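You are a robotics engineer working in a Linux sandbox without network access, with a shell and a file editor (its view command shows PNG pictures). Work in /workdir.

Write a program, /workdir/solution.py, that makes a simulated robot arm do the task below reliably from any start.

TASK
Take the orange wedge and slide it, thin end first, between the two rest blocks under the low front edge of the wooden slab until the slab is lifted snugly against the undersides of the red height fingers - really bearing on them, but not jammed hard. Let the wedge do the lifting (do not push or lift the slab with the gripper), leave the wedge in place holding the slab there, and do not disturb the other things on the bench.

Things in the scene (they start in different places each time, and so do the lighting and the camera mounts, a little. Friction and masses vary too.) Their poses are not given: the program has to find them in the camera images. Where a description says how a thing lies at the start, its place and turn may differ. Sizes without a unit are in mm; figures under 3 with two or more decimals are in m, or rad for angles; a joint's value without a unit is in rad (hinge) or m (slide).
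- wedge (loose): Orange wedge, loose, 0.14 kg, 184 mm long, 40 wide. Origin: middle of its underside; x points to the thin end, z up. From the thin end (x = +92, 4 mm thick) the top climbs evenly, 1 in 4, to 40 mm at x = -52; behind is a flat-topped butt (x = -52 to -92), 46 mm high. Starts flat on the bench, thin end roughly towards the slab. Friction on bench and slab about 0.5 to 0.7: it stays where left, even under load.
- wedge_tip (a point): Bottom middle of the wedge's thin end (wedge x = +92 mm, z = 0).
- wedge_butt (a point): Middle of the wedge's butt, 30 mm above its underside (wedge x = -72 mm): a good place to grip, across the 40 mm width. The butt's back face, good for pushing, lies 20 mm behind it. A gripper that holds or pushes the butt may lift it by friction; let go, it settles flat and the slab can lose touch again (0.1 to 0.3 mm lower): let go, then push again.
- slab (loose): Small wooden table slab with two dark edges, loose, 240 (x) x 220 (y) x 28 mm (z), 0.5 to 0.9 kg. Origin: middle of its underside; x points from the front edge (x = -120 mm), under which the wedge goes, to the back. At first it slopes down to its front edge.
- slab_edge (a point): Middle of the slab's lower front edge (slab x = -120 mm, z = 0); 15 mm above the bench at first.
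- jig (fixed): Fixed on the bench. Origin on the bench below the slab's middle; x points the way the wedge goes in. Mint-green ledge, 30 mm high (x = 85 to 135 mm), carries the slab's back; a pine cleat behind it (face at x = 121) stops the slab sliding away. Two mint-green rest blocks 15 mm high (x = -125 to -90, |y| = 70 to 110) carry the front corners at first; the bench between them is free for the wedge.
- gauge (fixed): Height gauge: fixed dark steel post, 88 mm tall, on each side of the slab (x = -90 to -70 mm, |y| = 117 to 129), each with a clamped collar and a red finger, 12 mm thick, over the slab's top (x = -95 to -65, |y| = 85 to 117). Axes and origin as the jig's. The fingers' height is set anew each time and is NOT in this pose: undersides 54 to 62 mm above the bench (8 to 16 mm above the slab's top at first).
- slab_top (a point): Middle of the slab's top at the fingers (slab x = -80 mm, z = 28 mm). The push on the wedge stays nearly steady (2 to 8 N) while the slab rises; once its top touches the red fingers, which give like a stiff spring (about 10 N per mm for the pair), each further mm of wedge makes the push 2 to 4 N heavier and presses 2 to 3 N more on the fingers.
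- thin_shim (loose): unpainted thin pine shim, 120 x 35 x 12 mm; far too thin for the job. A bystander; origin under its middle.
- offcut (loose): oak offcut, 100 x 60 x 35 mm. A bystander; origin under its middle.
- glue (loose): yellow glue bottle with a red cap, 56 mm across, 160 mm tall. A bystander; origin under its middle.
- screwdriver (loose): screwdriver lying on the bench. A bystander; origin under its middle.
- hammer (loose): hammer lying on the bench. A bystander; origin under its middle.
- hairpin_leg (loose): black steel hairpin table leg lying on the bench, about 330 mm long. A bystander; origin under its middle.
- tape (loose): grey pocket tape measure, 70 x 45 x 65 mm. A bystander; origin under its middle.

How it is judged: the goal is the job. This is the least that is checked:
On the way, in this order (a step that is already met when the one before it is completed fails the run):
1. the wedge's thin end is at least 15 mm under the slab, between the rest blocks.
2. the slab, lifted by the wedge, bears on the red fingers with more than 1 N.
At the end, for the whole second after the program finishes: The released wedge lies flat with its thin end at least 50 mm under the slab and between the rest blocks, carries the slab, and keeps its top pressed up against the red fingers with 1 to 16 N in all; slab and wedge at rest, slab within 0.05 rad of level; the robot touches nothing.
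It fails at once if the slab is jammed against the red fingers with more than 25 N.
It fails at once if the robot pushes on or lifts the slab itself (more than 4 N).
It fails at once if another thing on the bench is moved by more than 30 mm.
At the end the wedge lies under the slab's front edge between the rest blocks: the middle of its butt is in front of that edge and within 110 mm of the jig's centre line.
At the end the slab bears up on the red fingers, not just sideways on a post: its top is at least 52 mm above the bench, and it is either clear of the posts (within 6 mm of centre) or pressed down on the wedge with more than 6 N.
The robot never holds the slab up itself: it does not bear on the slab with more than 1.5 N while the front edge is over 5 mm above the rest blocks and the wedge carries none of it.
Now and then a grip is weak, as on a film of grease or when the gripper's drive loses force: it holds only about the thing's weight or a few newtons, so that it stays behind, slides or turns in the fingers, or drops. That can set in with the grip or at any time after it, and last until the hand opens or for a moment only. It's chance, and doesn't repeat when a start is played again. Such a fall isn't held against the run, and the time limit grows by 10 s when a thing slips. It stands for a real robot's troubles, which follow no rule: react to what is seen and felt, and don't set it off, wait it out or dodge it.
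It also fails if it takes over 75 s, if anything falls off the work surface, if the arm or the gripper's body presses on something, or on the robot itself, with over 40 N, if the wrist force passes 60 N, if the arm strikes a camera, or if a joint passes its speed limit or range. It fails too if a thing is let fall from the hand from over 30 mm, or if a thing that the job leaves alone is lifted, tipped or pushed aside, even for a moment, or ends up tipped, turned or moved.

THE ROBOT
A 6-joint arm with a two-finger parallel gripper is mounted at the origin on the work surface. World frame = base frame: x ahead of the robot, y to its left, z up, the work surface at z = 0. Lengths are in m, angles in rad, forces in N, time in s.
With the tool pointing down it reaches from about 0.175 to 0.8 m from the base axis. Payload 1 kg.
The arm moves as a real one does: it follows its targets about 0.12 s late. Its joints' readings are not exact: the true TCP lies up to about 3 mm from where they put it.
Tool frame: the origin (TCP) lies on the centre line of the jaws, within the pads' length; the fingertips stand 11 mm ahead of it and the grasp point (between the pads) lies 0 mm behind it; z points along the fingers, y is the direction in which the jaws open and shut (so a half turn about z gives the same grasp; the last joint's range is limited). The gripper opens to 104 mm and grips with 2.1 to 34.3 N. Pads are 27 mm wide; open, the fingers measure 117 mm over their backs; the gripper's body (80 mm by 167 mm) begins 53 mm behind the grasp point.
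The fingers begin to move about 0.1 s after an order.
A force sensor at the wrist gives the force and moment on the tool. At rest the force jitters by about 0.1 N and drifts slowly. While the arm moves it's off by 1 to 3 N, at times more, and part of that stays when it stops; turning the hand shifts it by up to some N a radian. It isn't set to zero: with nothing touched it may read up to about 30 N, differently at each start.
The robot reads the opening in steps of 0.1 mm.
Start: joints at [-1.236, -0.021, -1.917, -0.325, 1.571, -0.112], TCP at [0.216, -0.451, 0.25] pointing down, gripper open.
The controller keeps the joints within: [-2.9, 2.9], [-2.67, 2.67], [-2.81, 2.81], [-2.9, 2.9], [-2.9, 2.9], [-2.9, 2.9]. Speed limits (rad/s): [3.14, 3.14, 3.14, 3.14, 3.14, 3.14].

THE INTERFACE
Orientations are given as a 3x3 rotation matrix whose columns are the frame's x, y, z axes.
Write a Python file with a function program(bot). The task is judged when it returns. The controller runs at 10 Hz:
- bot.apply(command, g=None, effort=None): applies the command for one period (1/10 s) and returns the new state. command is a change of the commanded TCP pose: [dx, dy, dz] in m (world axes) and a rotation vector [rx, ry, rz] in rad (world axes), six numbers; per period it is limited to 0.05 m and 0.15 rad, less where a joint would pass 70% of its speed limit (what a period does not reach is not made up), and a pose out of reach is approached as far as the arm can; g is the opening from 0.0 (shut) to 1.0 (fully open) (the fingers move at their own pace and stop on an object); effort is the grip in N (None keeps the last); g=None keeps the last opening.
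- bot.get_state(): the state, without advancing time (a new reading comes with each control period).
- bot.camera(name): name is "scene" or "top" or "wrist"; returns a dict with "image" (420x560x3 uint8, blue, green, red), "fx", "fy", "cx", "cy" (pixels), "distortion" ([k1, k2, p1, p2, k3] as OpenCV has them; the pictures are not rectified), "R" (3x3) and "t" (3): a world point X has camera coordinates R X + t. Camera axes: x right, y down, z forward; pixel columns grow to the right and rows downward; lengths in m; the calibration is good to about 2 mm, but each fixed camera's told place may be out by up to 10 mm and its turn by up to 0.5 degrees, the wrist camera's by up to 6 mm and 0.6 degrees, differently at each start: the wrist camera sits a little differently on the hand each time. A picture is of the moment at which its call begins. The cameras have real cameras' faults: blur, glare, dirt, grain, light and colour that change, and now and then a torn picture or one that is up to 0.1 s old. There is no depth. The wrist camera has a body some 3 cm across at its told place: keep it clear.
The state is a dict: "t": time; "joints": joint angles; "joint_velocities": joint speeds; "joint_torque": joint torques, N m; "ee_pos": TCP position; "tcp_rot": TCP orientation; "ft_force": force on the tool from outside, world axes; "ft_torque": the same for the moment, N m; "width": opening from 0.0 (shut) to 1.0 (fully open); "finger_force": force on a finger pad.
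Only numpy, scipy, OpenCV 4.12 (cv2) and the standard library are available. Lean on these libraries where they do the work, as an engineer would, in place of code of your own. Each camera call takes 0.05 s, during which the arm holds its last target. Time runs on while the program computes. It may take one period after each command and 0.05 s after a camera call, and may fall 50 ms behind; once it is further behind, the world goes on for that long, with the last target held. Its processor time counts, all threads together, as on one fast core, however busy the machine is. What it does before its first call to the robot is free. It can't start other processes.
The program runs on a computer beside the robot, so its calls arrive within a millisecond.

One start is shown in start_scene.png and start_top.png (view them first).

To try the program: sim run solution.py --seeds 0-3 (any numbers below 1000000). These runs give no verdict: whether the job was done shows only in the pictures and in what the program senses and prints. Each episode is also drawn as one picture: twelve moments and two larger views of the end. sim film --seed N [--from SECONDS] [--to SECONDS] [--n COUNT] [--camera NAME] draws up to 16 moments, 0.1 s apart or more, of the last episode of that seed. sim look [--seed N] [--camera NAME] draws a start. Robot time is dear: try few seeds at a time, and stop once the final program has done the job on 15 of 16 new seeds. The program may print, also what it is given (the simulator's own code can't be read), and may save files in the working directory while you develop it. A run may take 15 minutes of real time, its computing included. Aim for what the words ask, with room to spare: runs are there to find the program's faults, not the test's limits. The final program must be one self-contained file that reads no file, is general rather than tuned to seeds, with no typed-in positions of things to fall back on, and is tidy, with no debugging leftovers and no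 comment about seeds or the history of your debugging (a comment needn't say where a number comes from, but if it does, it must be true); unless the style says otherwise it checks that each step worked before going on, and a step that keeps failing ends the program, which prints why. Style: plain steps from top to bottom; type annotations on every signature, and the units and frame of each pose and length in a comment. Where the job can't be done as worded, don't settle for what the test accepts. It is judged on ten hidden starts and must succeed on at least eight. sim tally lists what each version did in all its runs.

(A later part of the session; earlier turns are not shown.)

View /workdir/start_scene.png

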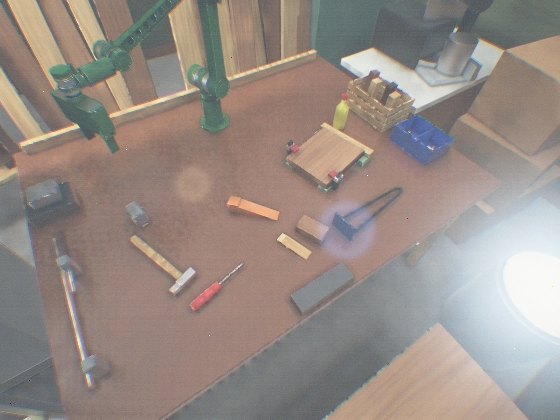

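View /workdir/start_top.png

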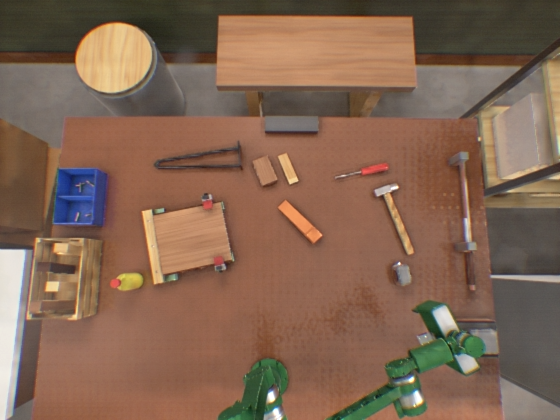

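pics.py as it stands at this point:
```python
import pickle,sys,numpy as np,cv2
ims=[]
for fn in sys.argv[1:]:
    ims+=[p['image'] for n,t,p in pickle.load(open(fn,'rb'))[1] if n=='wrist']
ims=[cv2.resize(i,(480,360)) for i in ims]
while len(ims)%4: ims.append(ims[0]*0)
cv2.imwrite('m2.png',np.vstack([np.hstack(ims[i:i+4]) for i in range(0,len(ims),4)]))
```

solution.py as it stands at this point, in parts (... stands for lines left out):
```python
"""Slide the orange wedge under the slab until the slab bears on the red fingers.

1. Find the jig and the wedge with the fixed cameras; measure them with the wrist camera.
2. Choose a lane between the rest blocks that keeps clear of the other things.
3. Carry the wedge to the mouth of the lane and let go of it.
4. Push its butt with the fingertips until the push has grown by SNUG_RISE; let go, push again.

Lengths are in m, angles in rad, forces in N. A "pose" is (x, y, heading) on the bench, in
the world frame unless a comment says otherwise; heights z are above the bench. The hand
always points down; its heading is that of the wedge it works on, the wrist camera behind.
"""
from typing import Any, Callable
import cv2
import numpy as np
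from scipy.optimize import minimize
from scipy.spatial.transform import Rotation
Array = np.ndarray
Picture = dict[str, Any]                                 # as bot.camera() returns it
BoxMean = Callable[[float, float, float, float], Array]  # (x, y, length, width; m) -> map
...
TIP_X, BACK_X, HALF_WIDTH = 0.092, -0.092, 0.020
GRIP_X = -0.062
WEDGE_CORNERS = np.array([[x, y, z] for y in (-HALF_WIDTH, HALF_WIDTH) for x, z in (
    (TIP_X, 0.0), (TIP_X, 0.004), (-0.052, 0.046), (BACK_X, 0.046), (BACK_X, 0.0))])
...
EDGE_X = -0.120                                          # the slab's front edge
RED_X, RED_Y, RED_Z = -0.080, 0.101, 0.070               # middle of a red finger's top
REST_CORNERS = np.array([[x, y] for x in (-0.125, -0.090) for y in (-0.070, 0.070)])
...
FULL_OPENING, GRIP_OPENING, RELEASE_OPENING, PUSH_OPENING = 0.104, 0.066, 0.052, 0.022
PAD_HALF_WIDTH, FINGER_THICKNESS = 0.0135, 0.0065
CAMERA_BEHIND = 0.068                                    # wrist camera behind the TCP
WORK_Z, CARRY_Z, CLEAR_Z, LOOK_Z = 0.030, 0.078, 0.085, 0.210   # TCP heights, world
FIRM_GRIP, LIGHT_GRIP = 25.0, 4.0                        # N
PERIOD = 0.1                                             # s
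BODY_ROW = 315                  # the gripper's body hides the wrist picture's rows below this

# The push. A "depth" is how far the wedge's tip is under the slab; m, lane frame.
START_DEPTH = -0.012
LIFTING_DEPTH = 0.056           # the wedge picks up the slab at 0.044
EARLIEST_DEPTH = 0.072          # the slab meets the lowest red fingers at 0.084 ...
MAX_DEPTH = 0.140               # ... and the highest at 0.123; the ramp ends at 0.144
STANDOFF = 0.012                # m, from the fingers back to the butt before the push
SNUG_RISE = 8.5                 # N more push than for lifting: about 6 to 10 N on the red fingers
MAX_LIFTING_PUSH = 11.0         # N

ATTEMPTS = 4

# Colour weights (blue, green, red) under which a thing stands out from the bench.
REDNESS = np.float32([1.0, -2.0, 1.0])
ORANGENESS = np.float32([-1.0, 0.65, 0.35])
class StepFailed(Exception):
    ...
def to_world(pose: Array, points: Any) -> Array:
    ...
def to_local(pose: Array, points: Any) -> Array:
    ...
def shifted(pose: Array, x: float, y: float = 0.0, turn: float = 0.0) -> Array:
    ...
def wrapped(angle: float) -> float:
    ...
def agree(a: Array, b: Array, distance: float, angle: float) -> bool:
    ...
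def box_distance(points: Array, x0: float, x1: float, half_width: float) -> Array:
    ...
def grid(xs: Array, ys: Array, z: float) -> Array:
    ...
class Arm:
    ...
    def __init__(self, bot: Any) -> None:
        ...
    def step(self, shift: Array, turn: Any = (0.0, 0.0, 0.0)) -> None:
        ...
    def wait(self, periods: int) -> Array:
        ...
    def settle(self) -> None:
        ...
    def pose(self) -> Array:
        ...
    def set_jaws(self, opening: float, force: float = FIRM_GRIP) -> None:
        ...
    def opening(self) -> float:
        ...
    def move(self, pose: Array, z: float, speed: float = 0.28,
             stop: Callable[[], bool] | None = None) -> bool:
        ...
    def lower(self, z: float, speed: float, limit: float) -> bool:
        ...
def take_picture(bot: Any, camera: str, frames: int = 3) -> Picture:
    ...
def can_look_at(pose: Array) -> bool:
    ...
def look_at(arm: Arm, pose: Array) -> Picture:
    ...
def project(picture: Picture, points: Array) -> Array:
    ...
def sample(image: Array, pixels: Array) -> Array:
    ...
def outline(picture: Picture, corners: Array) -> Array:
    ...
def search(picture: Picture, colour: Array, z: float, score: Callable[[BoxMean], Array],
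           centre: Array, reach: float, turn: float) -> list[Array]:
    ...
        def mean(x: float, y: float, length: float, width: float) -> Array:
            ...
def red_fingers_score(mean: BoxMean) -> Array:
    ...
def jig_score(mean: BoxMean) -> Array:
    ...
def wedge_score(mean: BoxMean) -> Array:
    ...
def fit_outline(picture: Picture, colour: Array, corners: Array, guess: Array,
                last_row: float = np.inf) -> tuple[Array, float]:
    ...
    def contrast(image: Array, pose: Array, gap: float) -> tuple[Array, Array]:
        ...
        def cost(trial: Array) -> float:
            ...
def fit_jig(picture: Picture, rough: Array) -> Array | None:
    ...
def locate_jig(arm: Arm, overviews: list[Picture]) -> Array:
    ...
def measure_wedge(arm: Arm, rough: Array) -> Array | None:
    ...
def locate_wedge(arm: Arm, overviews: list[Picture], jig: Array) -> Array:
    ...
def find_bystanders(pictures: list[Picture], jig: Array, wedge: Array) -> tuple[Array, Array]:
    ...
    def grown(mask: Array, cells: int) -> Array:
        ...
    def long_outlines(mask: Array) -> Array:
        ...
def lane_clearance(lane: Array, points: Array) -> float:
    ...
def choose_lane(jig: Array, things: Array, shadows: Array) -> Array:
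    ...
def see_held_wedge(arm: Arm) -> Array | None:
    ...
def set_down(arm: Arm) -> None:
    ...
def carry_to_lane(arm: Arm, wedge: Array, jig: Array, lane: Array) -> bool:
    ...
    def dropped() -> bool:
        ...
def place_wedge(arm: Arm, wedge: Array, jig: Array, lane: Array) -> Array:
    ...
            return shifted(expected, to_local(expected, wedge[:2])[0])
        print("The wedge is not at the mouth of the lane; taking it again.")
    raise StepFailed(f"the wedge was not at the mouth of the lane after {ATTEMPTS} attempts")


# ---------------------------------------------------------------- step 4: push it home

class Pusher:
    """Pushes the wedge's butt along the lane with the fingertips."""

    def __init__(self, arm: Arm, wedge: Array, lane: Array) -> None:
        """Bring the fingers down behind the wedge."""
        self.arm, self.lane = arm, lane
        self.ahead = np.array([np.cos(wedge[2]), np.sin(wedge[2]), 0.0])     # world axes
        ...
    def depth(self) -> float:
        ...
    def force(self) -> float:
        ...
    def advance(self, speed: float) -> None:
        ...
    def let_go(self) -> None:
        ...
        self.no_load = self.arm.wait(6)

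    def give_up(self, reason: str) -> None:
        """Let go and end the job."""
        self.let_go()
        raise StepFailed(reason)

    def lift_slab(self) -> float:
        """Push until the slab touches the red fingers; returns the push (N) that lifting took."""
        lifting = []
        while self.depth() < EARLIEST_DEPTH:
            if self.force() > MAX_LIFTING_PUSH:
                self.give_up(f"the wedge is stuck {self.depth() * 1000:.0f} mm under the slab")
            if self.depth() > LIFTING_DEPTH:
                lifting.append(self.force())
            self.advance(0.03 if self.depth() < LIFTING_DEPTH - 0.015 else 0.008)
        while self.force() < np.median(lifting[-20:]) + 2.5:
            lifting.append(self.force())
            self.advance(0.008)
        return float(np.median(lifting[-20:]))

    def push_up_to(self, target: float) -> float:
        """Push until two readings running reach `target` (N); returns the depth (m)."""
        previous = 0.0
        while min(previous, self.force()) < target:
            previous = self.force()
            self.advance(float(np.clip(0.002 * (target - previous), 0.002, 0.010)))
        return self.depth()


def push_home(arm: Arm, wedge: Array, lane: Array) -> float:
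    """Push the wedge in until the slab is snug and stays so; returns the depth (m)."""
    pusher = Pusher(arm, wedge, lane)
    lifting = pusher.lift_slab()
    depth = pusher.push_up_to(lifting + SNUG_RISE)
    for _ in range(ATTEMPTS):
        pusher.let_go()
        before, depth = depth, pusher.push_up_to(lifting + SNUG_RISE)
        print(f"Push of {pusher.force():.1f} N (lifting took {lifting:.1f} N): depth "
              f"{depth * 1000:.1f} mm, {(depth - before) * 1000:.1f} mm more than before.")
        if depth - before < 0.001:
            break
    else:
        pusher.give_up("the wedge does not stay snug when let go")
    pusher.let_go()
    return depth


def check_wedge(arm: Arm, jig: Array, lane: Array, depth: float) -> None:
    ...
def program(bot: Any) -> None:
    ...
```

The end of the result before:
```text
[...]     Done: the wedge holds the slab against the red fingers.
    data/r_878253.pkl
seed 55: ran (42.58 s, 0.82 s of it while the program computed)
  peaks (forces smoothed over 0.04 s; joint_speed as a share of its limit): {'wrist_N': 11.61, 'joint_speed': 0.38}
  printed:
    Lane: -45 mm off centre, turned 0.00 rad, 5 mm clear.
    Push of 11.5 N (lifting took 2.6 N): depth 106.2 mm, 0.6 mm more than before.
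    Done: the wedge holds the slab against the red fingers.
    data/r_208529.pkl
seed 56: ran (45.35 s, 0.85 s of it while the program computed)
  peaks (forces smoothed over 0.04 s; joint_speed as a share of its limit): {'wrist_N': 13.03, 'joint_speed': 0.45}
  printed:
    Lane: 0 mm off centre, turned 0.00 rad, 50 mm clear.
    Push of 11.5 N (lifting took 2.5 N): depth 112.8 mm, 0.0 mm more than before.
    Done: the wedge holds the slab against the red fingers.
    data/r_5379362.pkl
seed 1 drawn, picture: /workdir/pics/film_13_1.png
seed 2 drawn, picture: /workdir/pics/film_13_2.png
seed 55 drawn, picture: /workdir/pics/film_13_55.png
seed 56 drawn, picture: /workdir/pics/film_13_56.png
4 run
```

```bash
cd /workdir; F="data/r_106443.pkl data/r_878253.pkl data/r_208529.pkl data/r_5379362.pkl"; python3 plot.py $F; python3 pics.py data/r_878253.pkl data/r_208529.pkl
```

View /workdir/m.png

View /workdir/m2.png

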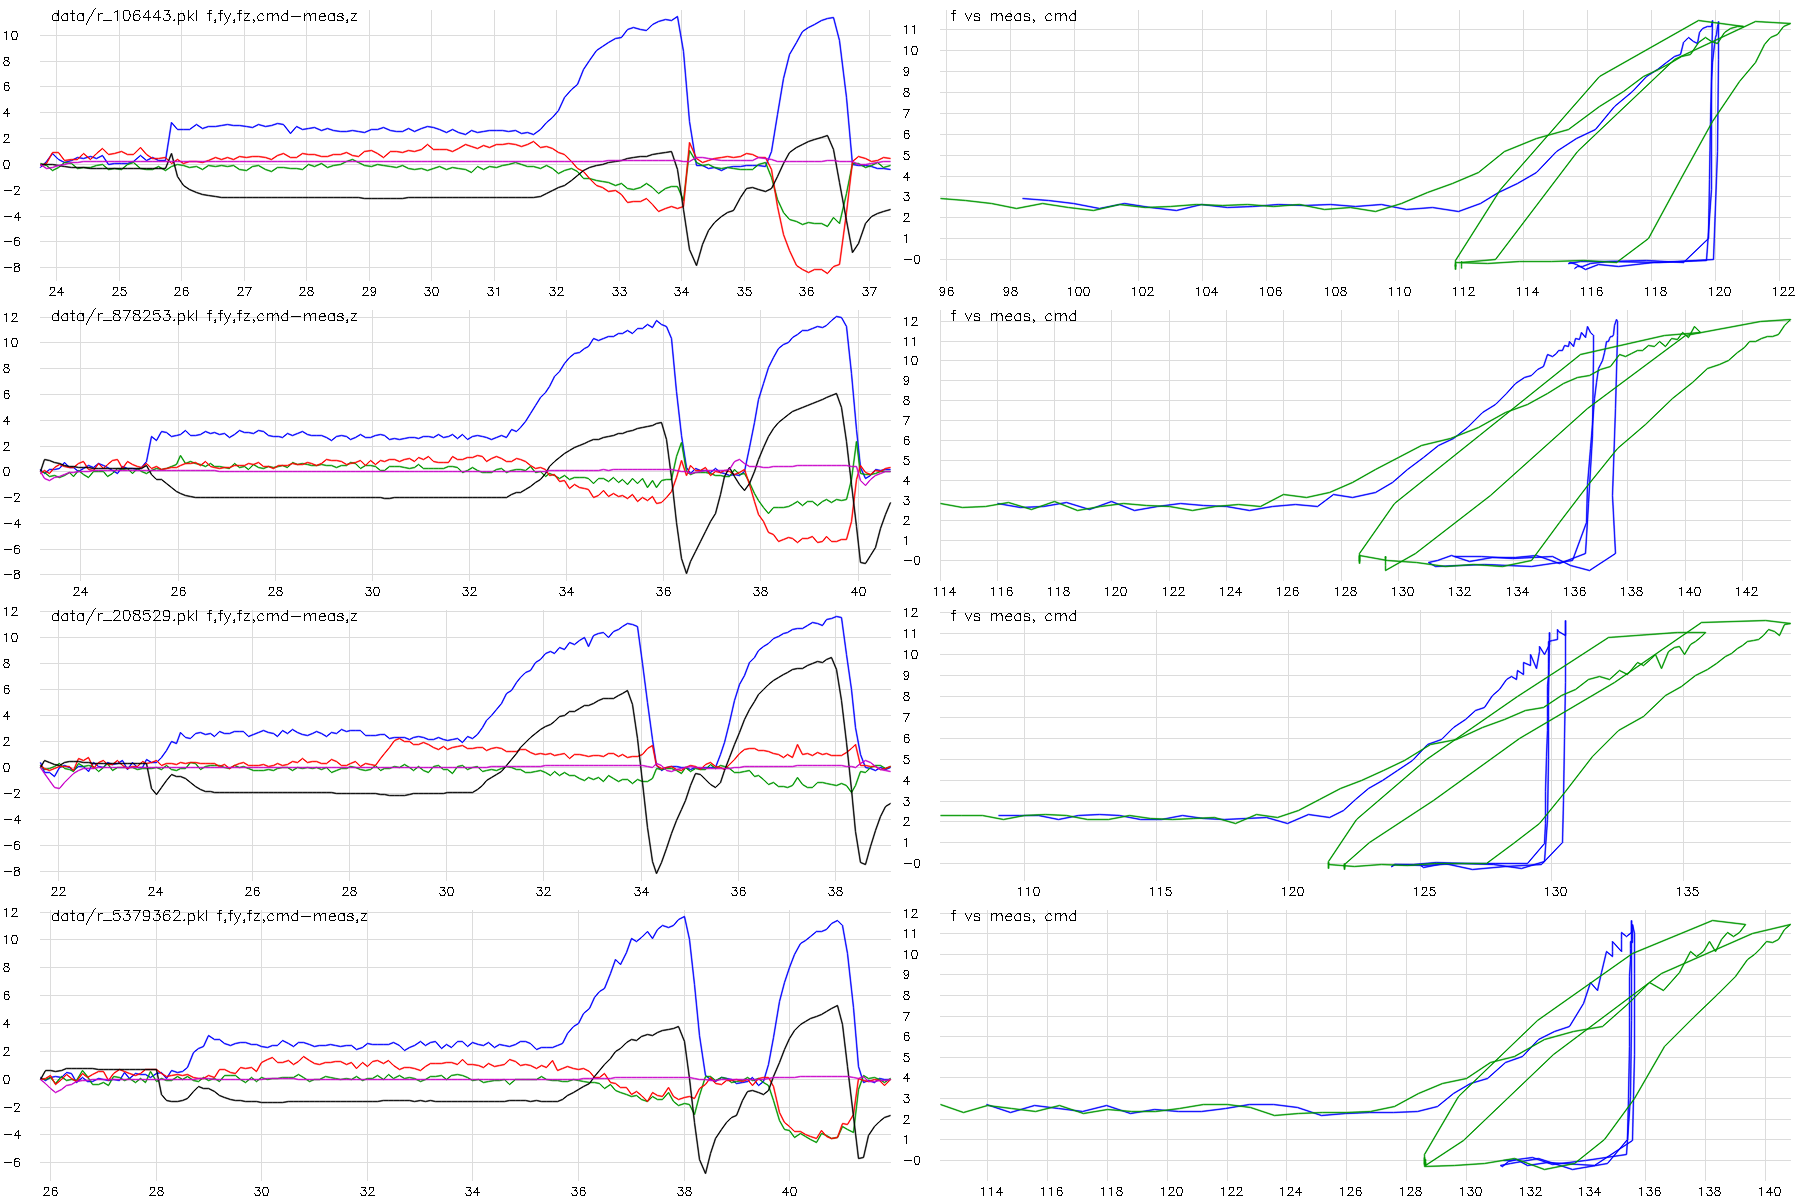

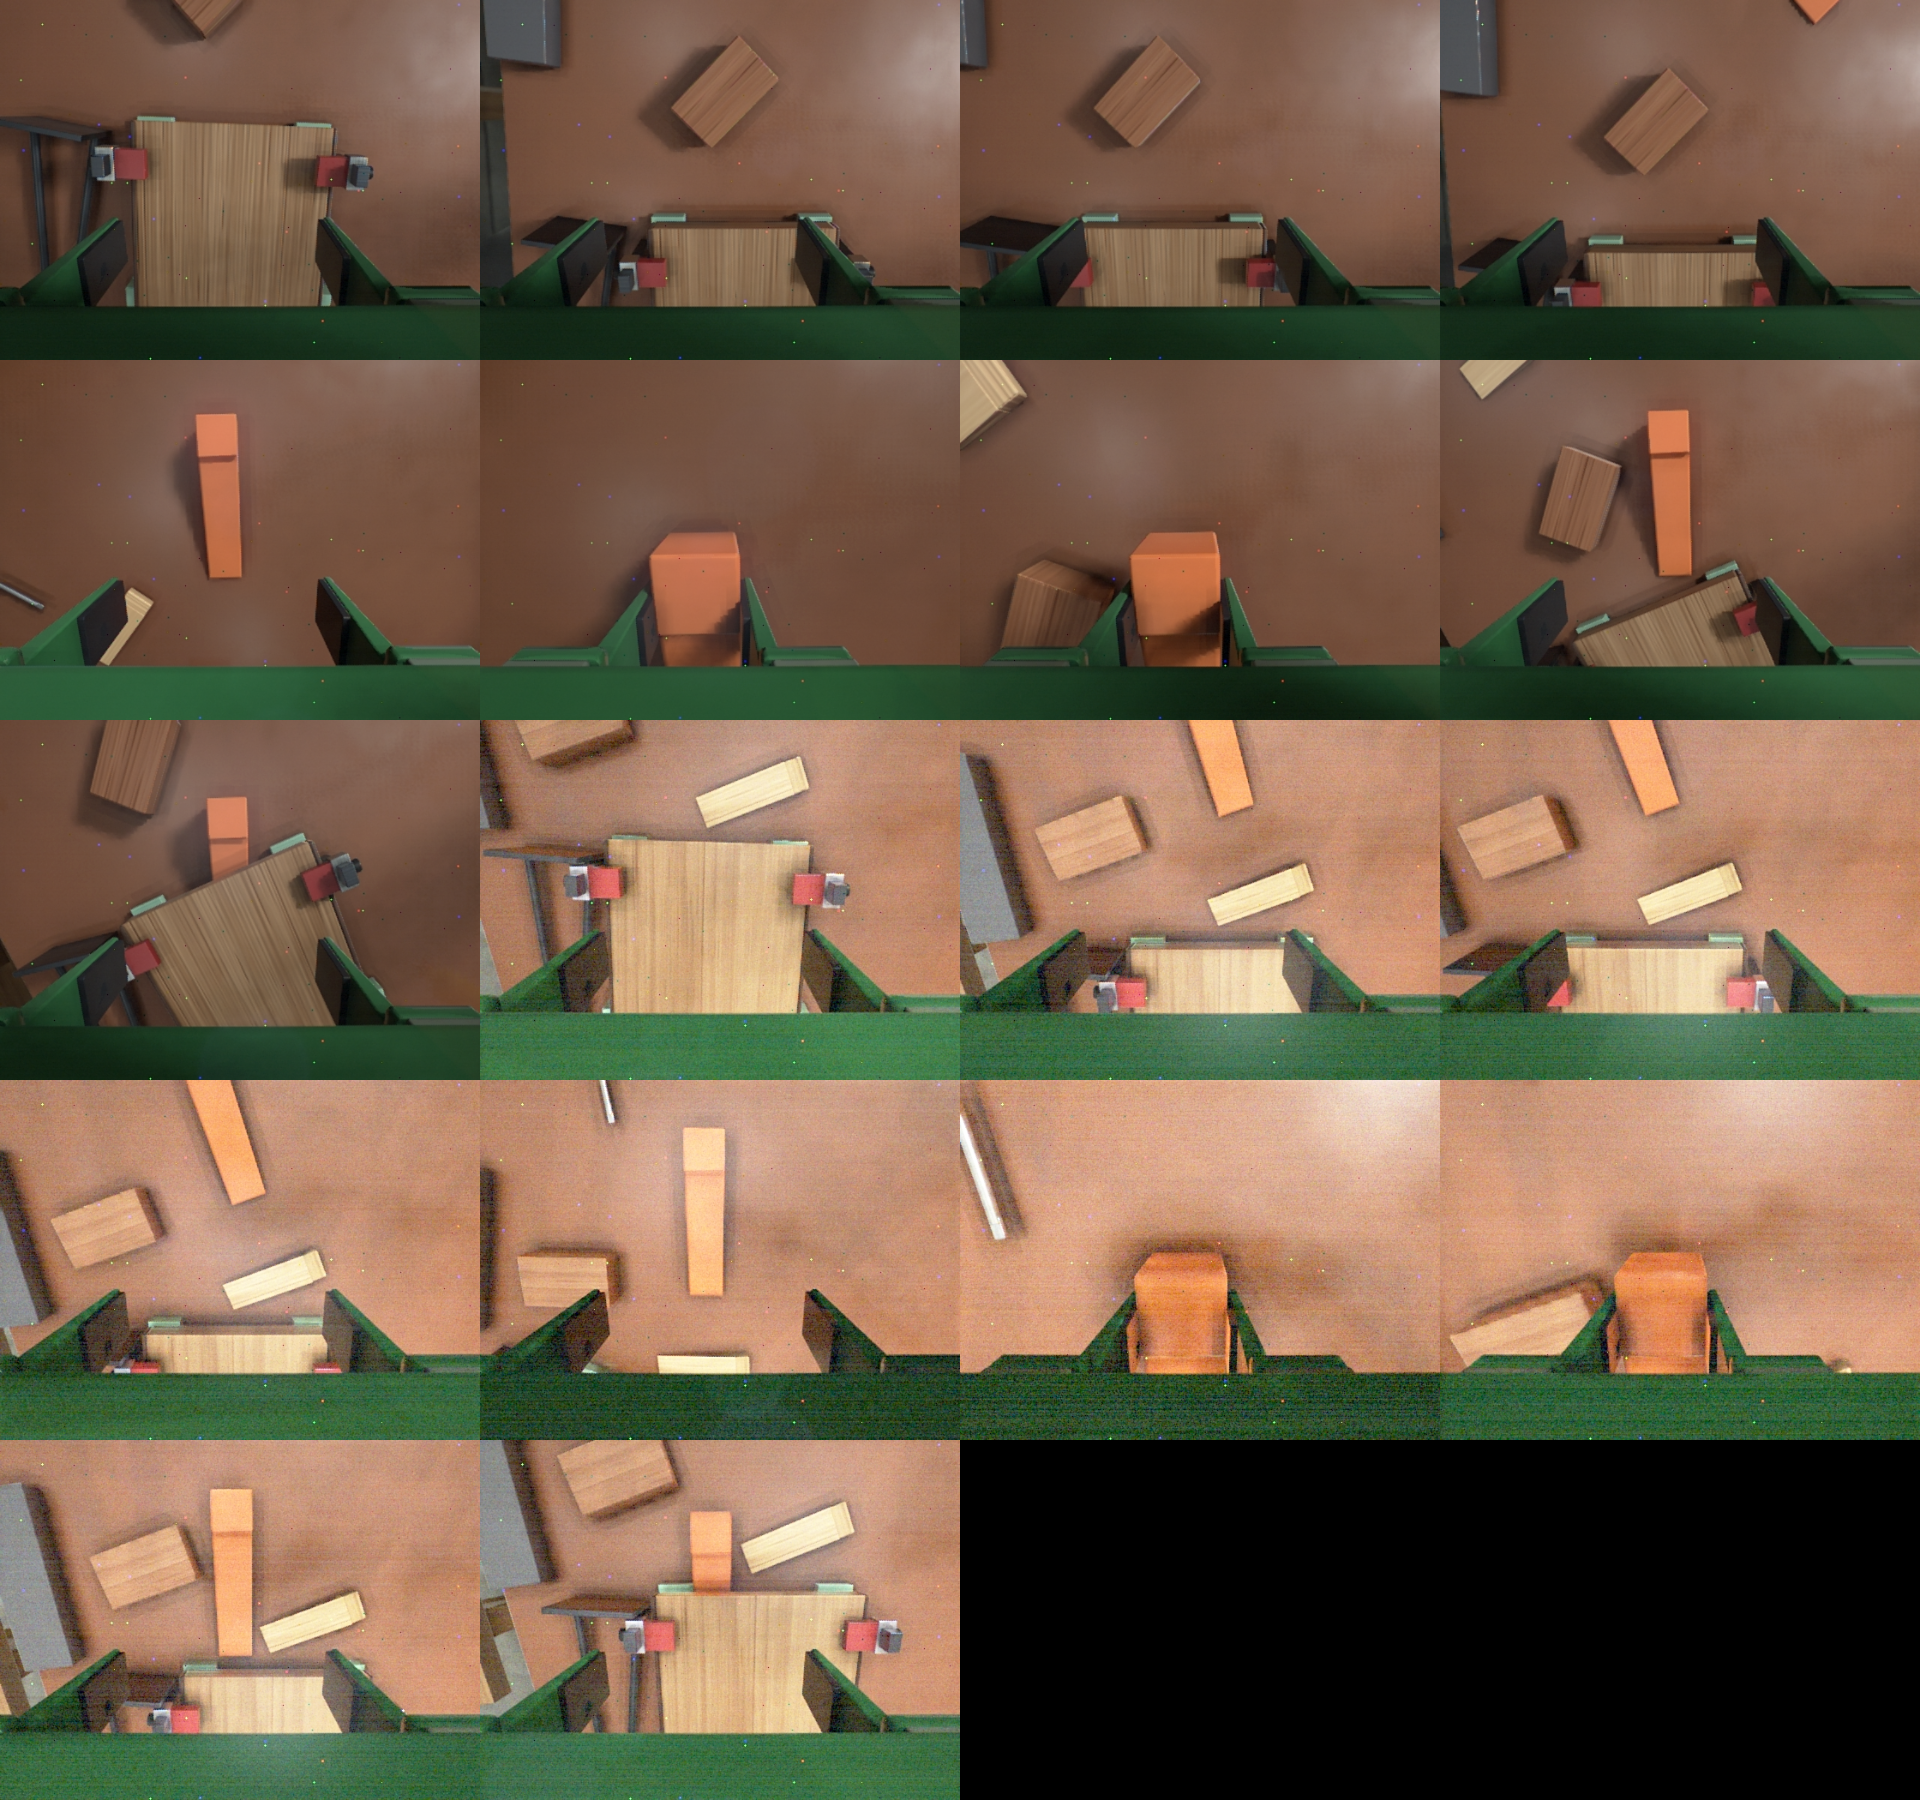

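```bash
cd /workdir; python3 - <<'E'
s=open('solution.py').read()
s=s.replace("4. Push its butt with the fingertips until the push has grown by SNUG_RISE; let go, push again.",
"4. Push its butt with the fingertips to SNUG_TRAVEL past the point where the push starts to\n   grow, which is where the slab meets the red fingers; let go, and push again as hard.")
s=s.replace('''SNUG_RISE = 8.5                 # N more push than for lifting: about 6 to 10 N on the red fingers
''','''SNUG_TRAVEL = 0.0036            # m past first touch: 7 to 11 N on the red fingers at 2 to 3 N/mm
MIN_RISE, MAX_RISE = 3.0, 12.0  # N more push than for lifting
''')
a=s.index('    def lift_slab'); b=s.index('    def push_up_to')
s=s[:a]+'''    def push_until_snug(self) -> float:
        """Lift the slab, and press it against the red fingers; returns the last push (N)."""
        felt = []                                        # (depth, push) while lifting
        while self.depth() < EARLIEST_DEPTH:
            if self.force() > MAX_LIFTING_PUSH:
                self.give_up(f"the wedge is stuck {self.depth() * 1000:.0f} mm under the slab")
            if self.depth() > LIFTING_DEPTH:
                felt.append((self.depth(), self.force()))
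            self.advance(0.03 if self.depth() < LIFTING_DEPTH - 0.015 else 0.007)
        while True:
            felt.append((self.depth(), self.force()))
            lifting, travel, rise, growing = fit_knee(np.array(felt))
            if (travel > SNUG_TRAVEL and rise > MIN_RISE and growing) or rise > MAX_RISE:
                print(f"Lifting took {lifting:.1f} N; the push grew by {rise:.1f} N "
                      f"in the last {travel * 1000:.1f} mm.")
                return lifting + rise
            if self.force() > MAX_LIFTING_PUSH + MAX_RISE:
                self.give_up("the push grew too heavy without a clear touch of the red fingers")
            self.advance(0.004 if rise > 1.2 else 0.007)

'''+s[b:]
s=s.replace('''class Pusher:''','''def fit_knee(felt: Array) -> tuple[float, float, float, bool]:
    """Fit a steady push, then an evenly growing one, to the latest (depth in m, push in N).

    Returns the steady push (N), the travel (m) and the rise (N) since the knee, and whether
    the push is still growing, as it is not after a mere step in friction or in the sensor."""
    behind, push = felt[-1, 0] - felt[:, 0], felt[:, 1]
    recent = behind < 0.016
    fits = []
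    for travel in np.arange(0.0005, 0.010, 0.0001):
        model = np.column_stack([np.ones_like(push), np.maximum(1 - behind / travel, 0)])[recent]
        levels = np.linalg.lstsq(model, push[recent], rcond=None)[0]
        fits.append((np.sum((model @ levels - push[recent]) ** 2), travel, *levels))
    _, travel, steady, rise = min(fits)
    last = behind < 0.003
    slope = -np.polyfit(behind[last], push[last], 1)[0] if last.sum() > 2 else 0.0      # N/m
    return steady, travel, rise, slope > 400


class Pusher:''')
a=s.index('    lifting = pusher.lift_slab()'); b=s.index('        if depth - before < 0.001')
s=s[:a]+'''    snug_push = pusher.push_until_snug()
    depth = pusher.depth()
    for _ in range(ATTEMPTS):
        pusher.let_go()
        before, depth = depth, pusher.push_up_to(snug_push - 0.5)
        print(f"Pushed again with {pusher.force():.1f} N: the wedge went "
              f"{(depth - before) * 1000:.1f} mm further, to {depth * 1000:.1f} mm.")
'''+s[b:]
open('solution.py','w').write(s)
E
python3 - <<'E'
import solution as S,plot,glob,numpy as np,time
for fn in sorted(glob.glob('data/r_*')):
    t,d,c,f,*_=plot.load(fn); i0=np.argmax(d>78); out=[]
    for i in range(i0+20,len(d)):
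        t0=time.process_time(); r=S.fit_knee(np.c_[d[i0:i+1]/1e3,f[i0:i+1]]); dt=time.process_time()-t0
        if r[2]>1.2: out.append('%.1f:%.1f/%.1f'%(d[i],d[i]-r[1]*1e3,r[2]))
        if (r[1]>S.SNUG_TRAVEL and r[2]>3 and r[3]) or r[2]>12: break
    print(fn,round(dt,4),out)
E
```

```text
data/r_106443.pkl 0.0019 ['114.4:112.5/1.6', '115.0:112.6/2.4', '115.7:112.8/3.2', '116.2:112.5/3.8']
data/r_127888.pkl 0.0019 ['103.0:100.7/1.4', '103.5:100.9/2.0', '104.0:101.0/2.4', '104.5:101.0/2.8', '104.9:101.0/3.2']
data/r_208529.pkl 0.002 ['123.1:121.8/1.4', '123.6:121.7/1.8', '124.1:121.6/2.3', '124.7:121.6/2.8', '125.3:121.7/3.4']
data/r_2189971.pkl 0.002 ['131.7:121.8/1.3', '132.0:122.1/1.4', '132.2:122.3/1.7', '132.5:130.7/2.6', '132.7:130.7/2.9', '132.9:130.7/3.3', '133.0:130.7/3.3', '133.0:130.7/3.4', '133.1:130.7/3.6', '133.2:130.7/3.6', '133.2:130.8/3.7', '133.4:130.8/4.0', '133.4:130.8/4.1', '133.4:130.9/4.2', '133.6:130.8/4.5', '133.6:130.9/4.6', '133.6:130.9/4.7', '133.8:130.8/5.0', '133.8:130.8/5.0', '133.8:130.9/5.1', '134.1:130.9/5.5', '134.1:130.9/5.5', '134.1:130.9/5.5', '134.3:130.8/5.8', '134.4:130.9/5.9', '134.3:130.8/5.9', '134.6:130.9/6.1']
data/r_5379362.pkl 0.002 ['130.1:128.8/1.3', '130.7:128.7/1.7', '131.3:128.8/2.2', '131.9:128.7/2.7', '132.4:128.8/3.3']
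data/r_878253.pkl 0.002 ['130.3:127.2/1.5', '130.9:128.2/2.3', '131.4:128.7/3.0', '131.9:128.6/3.4', '132.4:128.6/3.9']
```

```bash
cd /workdir; python3 - <<'E'
s=open('solution.py').read()
s=s.replace('''            if (travel > SNUG_TRAVEL and rise > MIN_RISE and growing) or rise > MAX_RISE:''','''            clear_touch = growing and rise > max(MIN_RISE, 0.9 * lifting)
            if (clear_touch and travel > SNUG_TRAVEL) or rise > MAX_RISE:''')
s=s.replace("recent = behind < 0.016","recent = behind < 0.012").replace("np.arange(0.0005, 0.010, 0.0001)","np.arange(0.0005, 0.007, 0.0001)")
open('solution.py','w').write(s)
E
cat > t_syn.py <<'E'
import solution as S,numpy as np
rng=np.random.default_rng(0); out=[]
for n in range(400):
    L=rng.uniform(2,7); k=np.clip(L*rng.uniform(.38,.65),1,4); knee=rng.uniform(98,114); bias=rng.uniform(-1.5,2); sig=rng.uniform(.1,.35); drift=rng.uniform(-.04,.04)
    F=lambda d:L*(1+.2*np.clip(d-104,0,1))+k*max(d-knee,0)+bias+drift*(d-90)+sig*rng.normal()
    d=80;felt=[];rise=0
    while True:
        felt.append((d/1e3,F(d)))
        if d>94:
            l,tr,rise,g=S.fit_knee(np.array(felt))
            if (g and rise>max(3,.9*l) and tr>S.SNUG_TRAVEL) or rise>12: break
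        v=.4 if rise>1.2 else .7
        d+=v/(1+k/1.2) if d>knee else v
    out.append(d-knee)
print(np.percentile(out,[0,1,5,50,95,99,100]).round(2))
E
python3 t_syn.py
# development-only slip tests: weaken or open the grip part-way through the first carry
python3 - <<'E'
w=open('wrap.txt').read()
for name,inj in(('weak',"k=dict(k,g=0.0,effort=2.1)"),('drop',"k=dict(k,g=0.5) if s.n<s.at+3 else dict(k,g=0.0)")):
    x=w.replace("s.log=[]","s.log=[]; s.n=0; s.at=22").replace("            st=bot.apply","            if s.n or k.get('g')==0.0: s.n+=1\n            if s.at<=s.n<s.at+%d: %s\n            st=bot.apply"%(9 if name=='weak' else 4,inj))
    open(f'dev_{name}.py','w').write(open('solution.py').read()+x)
E
sim run dev_weak.py --seeds 4; sim run dev_drop.py --seeds 6
```

```text
[2.46 2.78 2.99 3.5  3.8  3.96 4.06]
seed 4: ran (43.97 s, 0.72 s of it while the program computed)
  peaks (forces smoothed over 0.04 s; joint_speed as a share of its limit): {'wrist_N': 10.92, 'joint_speed': 0.43}
  printed:
    Lane: 0 mm off centre, turned 0.00 rad, 50 mm clear.
    Lifting took 4.6 N; the push grew by 4.8 N in the last 3.6 mm.
    Pushed again with 9.2 N: the wedge went 0.2 mm further, to 117.1 mm.
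    Done: the wedge holds the slab against the red fingers.
    data/r_5872837.pkl
seed 4 drawn, picture: /workdir/pics/film_14_4.png
1 run
seed 6: ran (45.31 s, 0.86 s of it while the program computed)
  peaks (forces smoothed over 0.04 s; joint_speed as a share of its limit): {'wrist_N': 14.87, 'joint_speed': 0.56}
  printed:
    Lane: 0 mm off centre, turned 0.00 rad, 50 mm clear.
    The wedge has moved in the jaws.
    The wedge slipped out of the jaws.
    The wedge is not at the mouth of the lane; taking it again.
    Lifting took 3.2 N; the push grew by 3.8 N in the last 3.8 mm.
    Pushed again with 7.2 N: the wedge went 0.1 mm further, to 97.3 mm.
    Done: the wedge holds the slab against the red fingers.
    data/r_2351789.pkl
seed 6 drawn, picture: /workdir/pics/film_15_6.png
1 run
```

```bash
cd /workdir; python3 pics.py data/r_5872837.pkl data/r_2351789.pkl; python3 plot.py data/r_5872837.pkl data/r_2351789.pkl; python3 -c "
import pickle
for f in ('data/r_2351789.pkl',):
  log=pickle.load(open(f,'rb'))[0]
  i=[i for i,l in enumerate(log) if l[1].get('g')==0][0]
  for l in log[i+16:i+52]: print(round(l[2]['t'],1),l[1],l[2]['ee_pos'].round(3),round(l[2]['width']*104,1))"
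```

View /workdir/m2.png

View /workdir/m.png

```text
13.0 {} [ 0.454 -0.151  0.078] 40.0
13.1 {} [ 0.442 -0.138  0.078] 40.0
13.2 {} [ 0.428 -0.123  0.078] 40.0
13.3 {} [ 0.412 -0.106  0.078] 40.0
13.4 {} [ 0.397 -0.089  0.078] 40.0
13.5 {'g': 0.5} [ 0.381 -0.073  0.078] 40.0
13.6 {'g': 0.5} [ 0.368 -0.056  0.079] 49.8
13.7 {'g': 0.5} [ 0.355 -0.043  0.079] 51.7
13.8 {'g': 0.0} [ 0.345 -0.032  0.079] 52.0
13.9 {} [ 0.339 -0.025  0.079] 34.2
14.0 {} [ 0.335 -0.022  0.079] 8.2
14.1 {} [ 0.334 -0.022  0.079] 1.0
14.4 {} [ 0.333 -0.023  0.078] 0.4
14.5 {} [ 0.332 -0.027  0.078] 0.4
14.6 {} [ 0.329 -0.033  0.078] 0.4
14.7 {} [ 0.327 -0.037  0.079] 0.4
14.8 {} [ 0.326 -0.038  0.081] 0.4
14.9 {'g': 1.0, 'effort': 25.0} [ 0.326 -0.037  0.083] 0.4
15.0 {} [ 0.327 -0.036  0.085] 18.3
15.1 {} [ 0.328 -0.033  0.091] 45.7
15.2 {} [ 0.333 -0.024  0.104] 74.3
15.3 {} [ 0.339 -0.012  0.123] 98.6
15.4 {} [0.346 0.002 0.146] 103.3
15.5 {} [0.352 0.017 0.168] 103.9
15.6 {} [0.358 0.032 0.188] 104.0
15.7 {} [0.362 0.041 0.202] 104.0
15.8 {} [0.363 0.045 0.208] 104.0
15.9 {} [0.364 0.046 0.209] 104.0
16.0 {} [0.364 0.045 0.209] 104.0
16.1 {} [0.364 0.045 0.21 ] 104.0
16.4 {} [0.365 0.045 0.21 ] 104.0
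16.5 {} [0.369 0.044 0.21 ] 104.0
16.6 {} [0.378 0.041 0.21 ] 104.0
16.7 {} [0.386 0.037 0.211] 104.0
16.8 {} [0.391 0.035 0.211] 104.0
16.9 {} [0.392 0.034 0.21 ] 104.0
```

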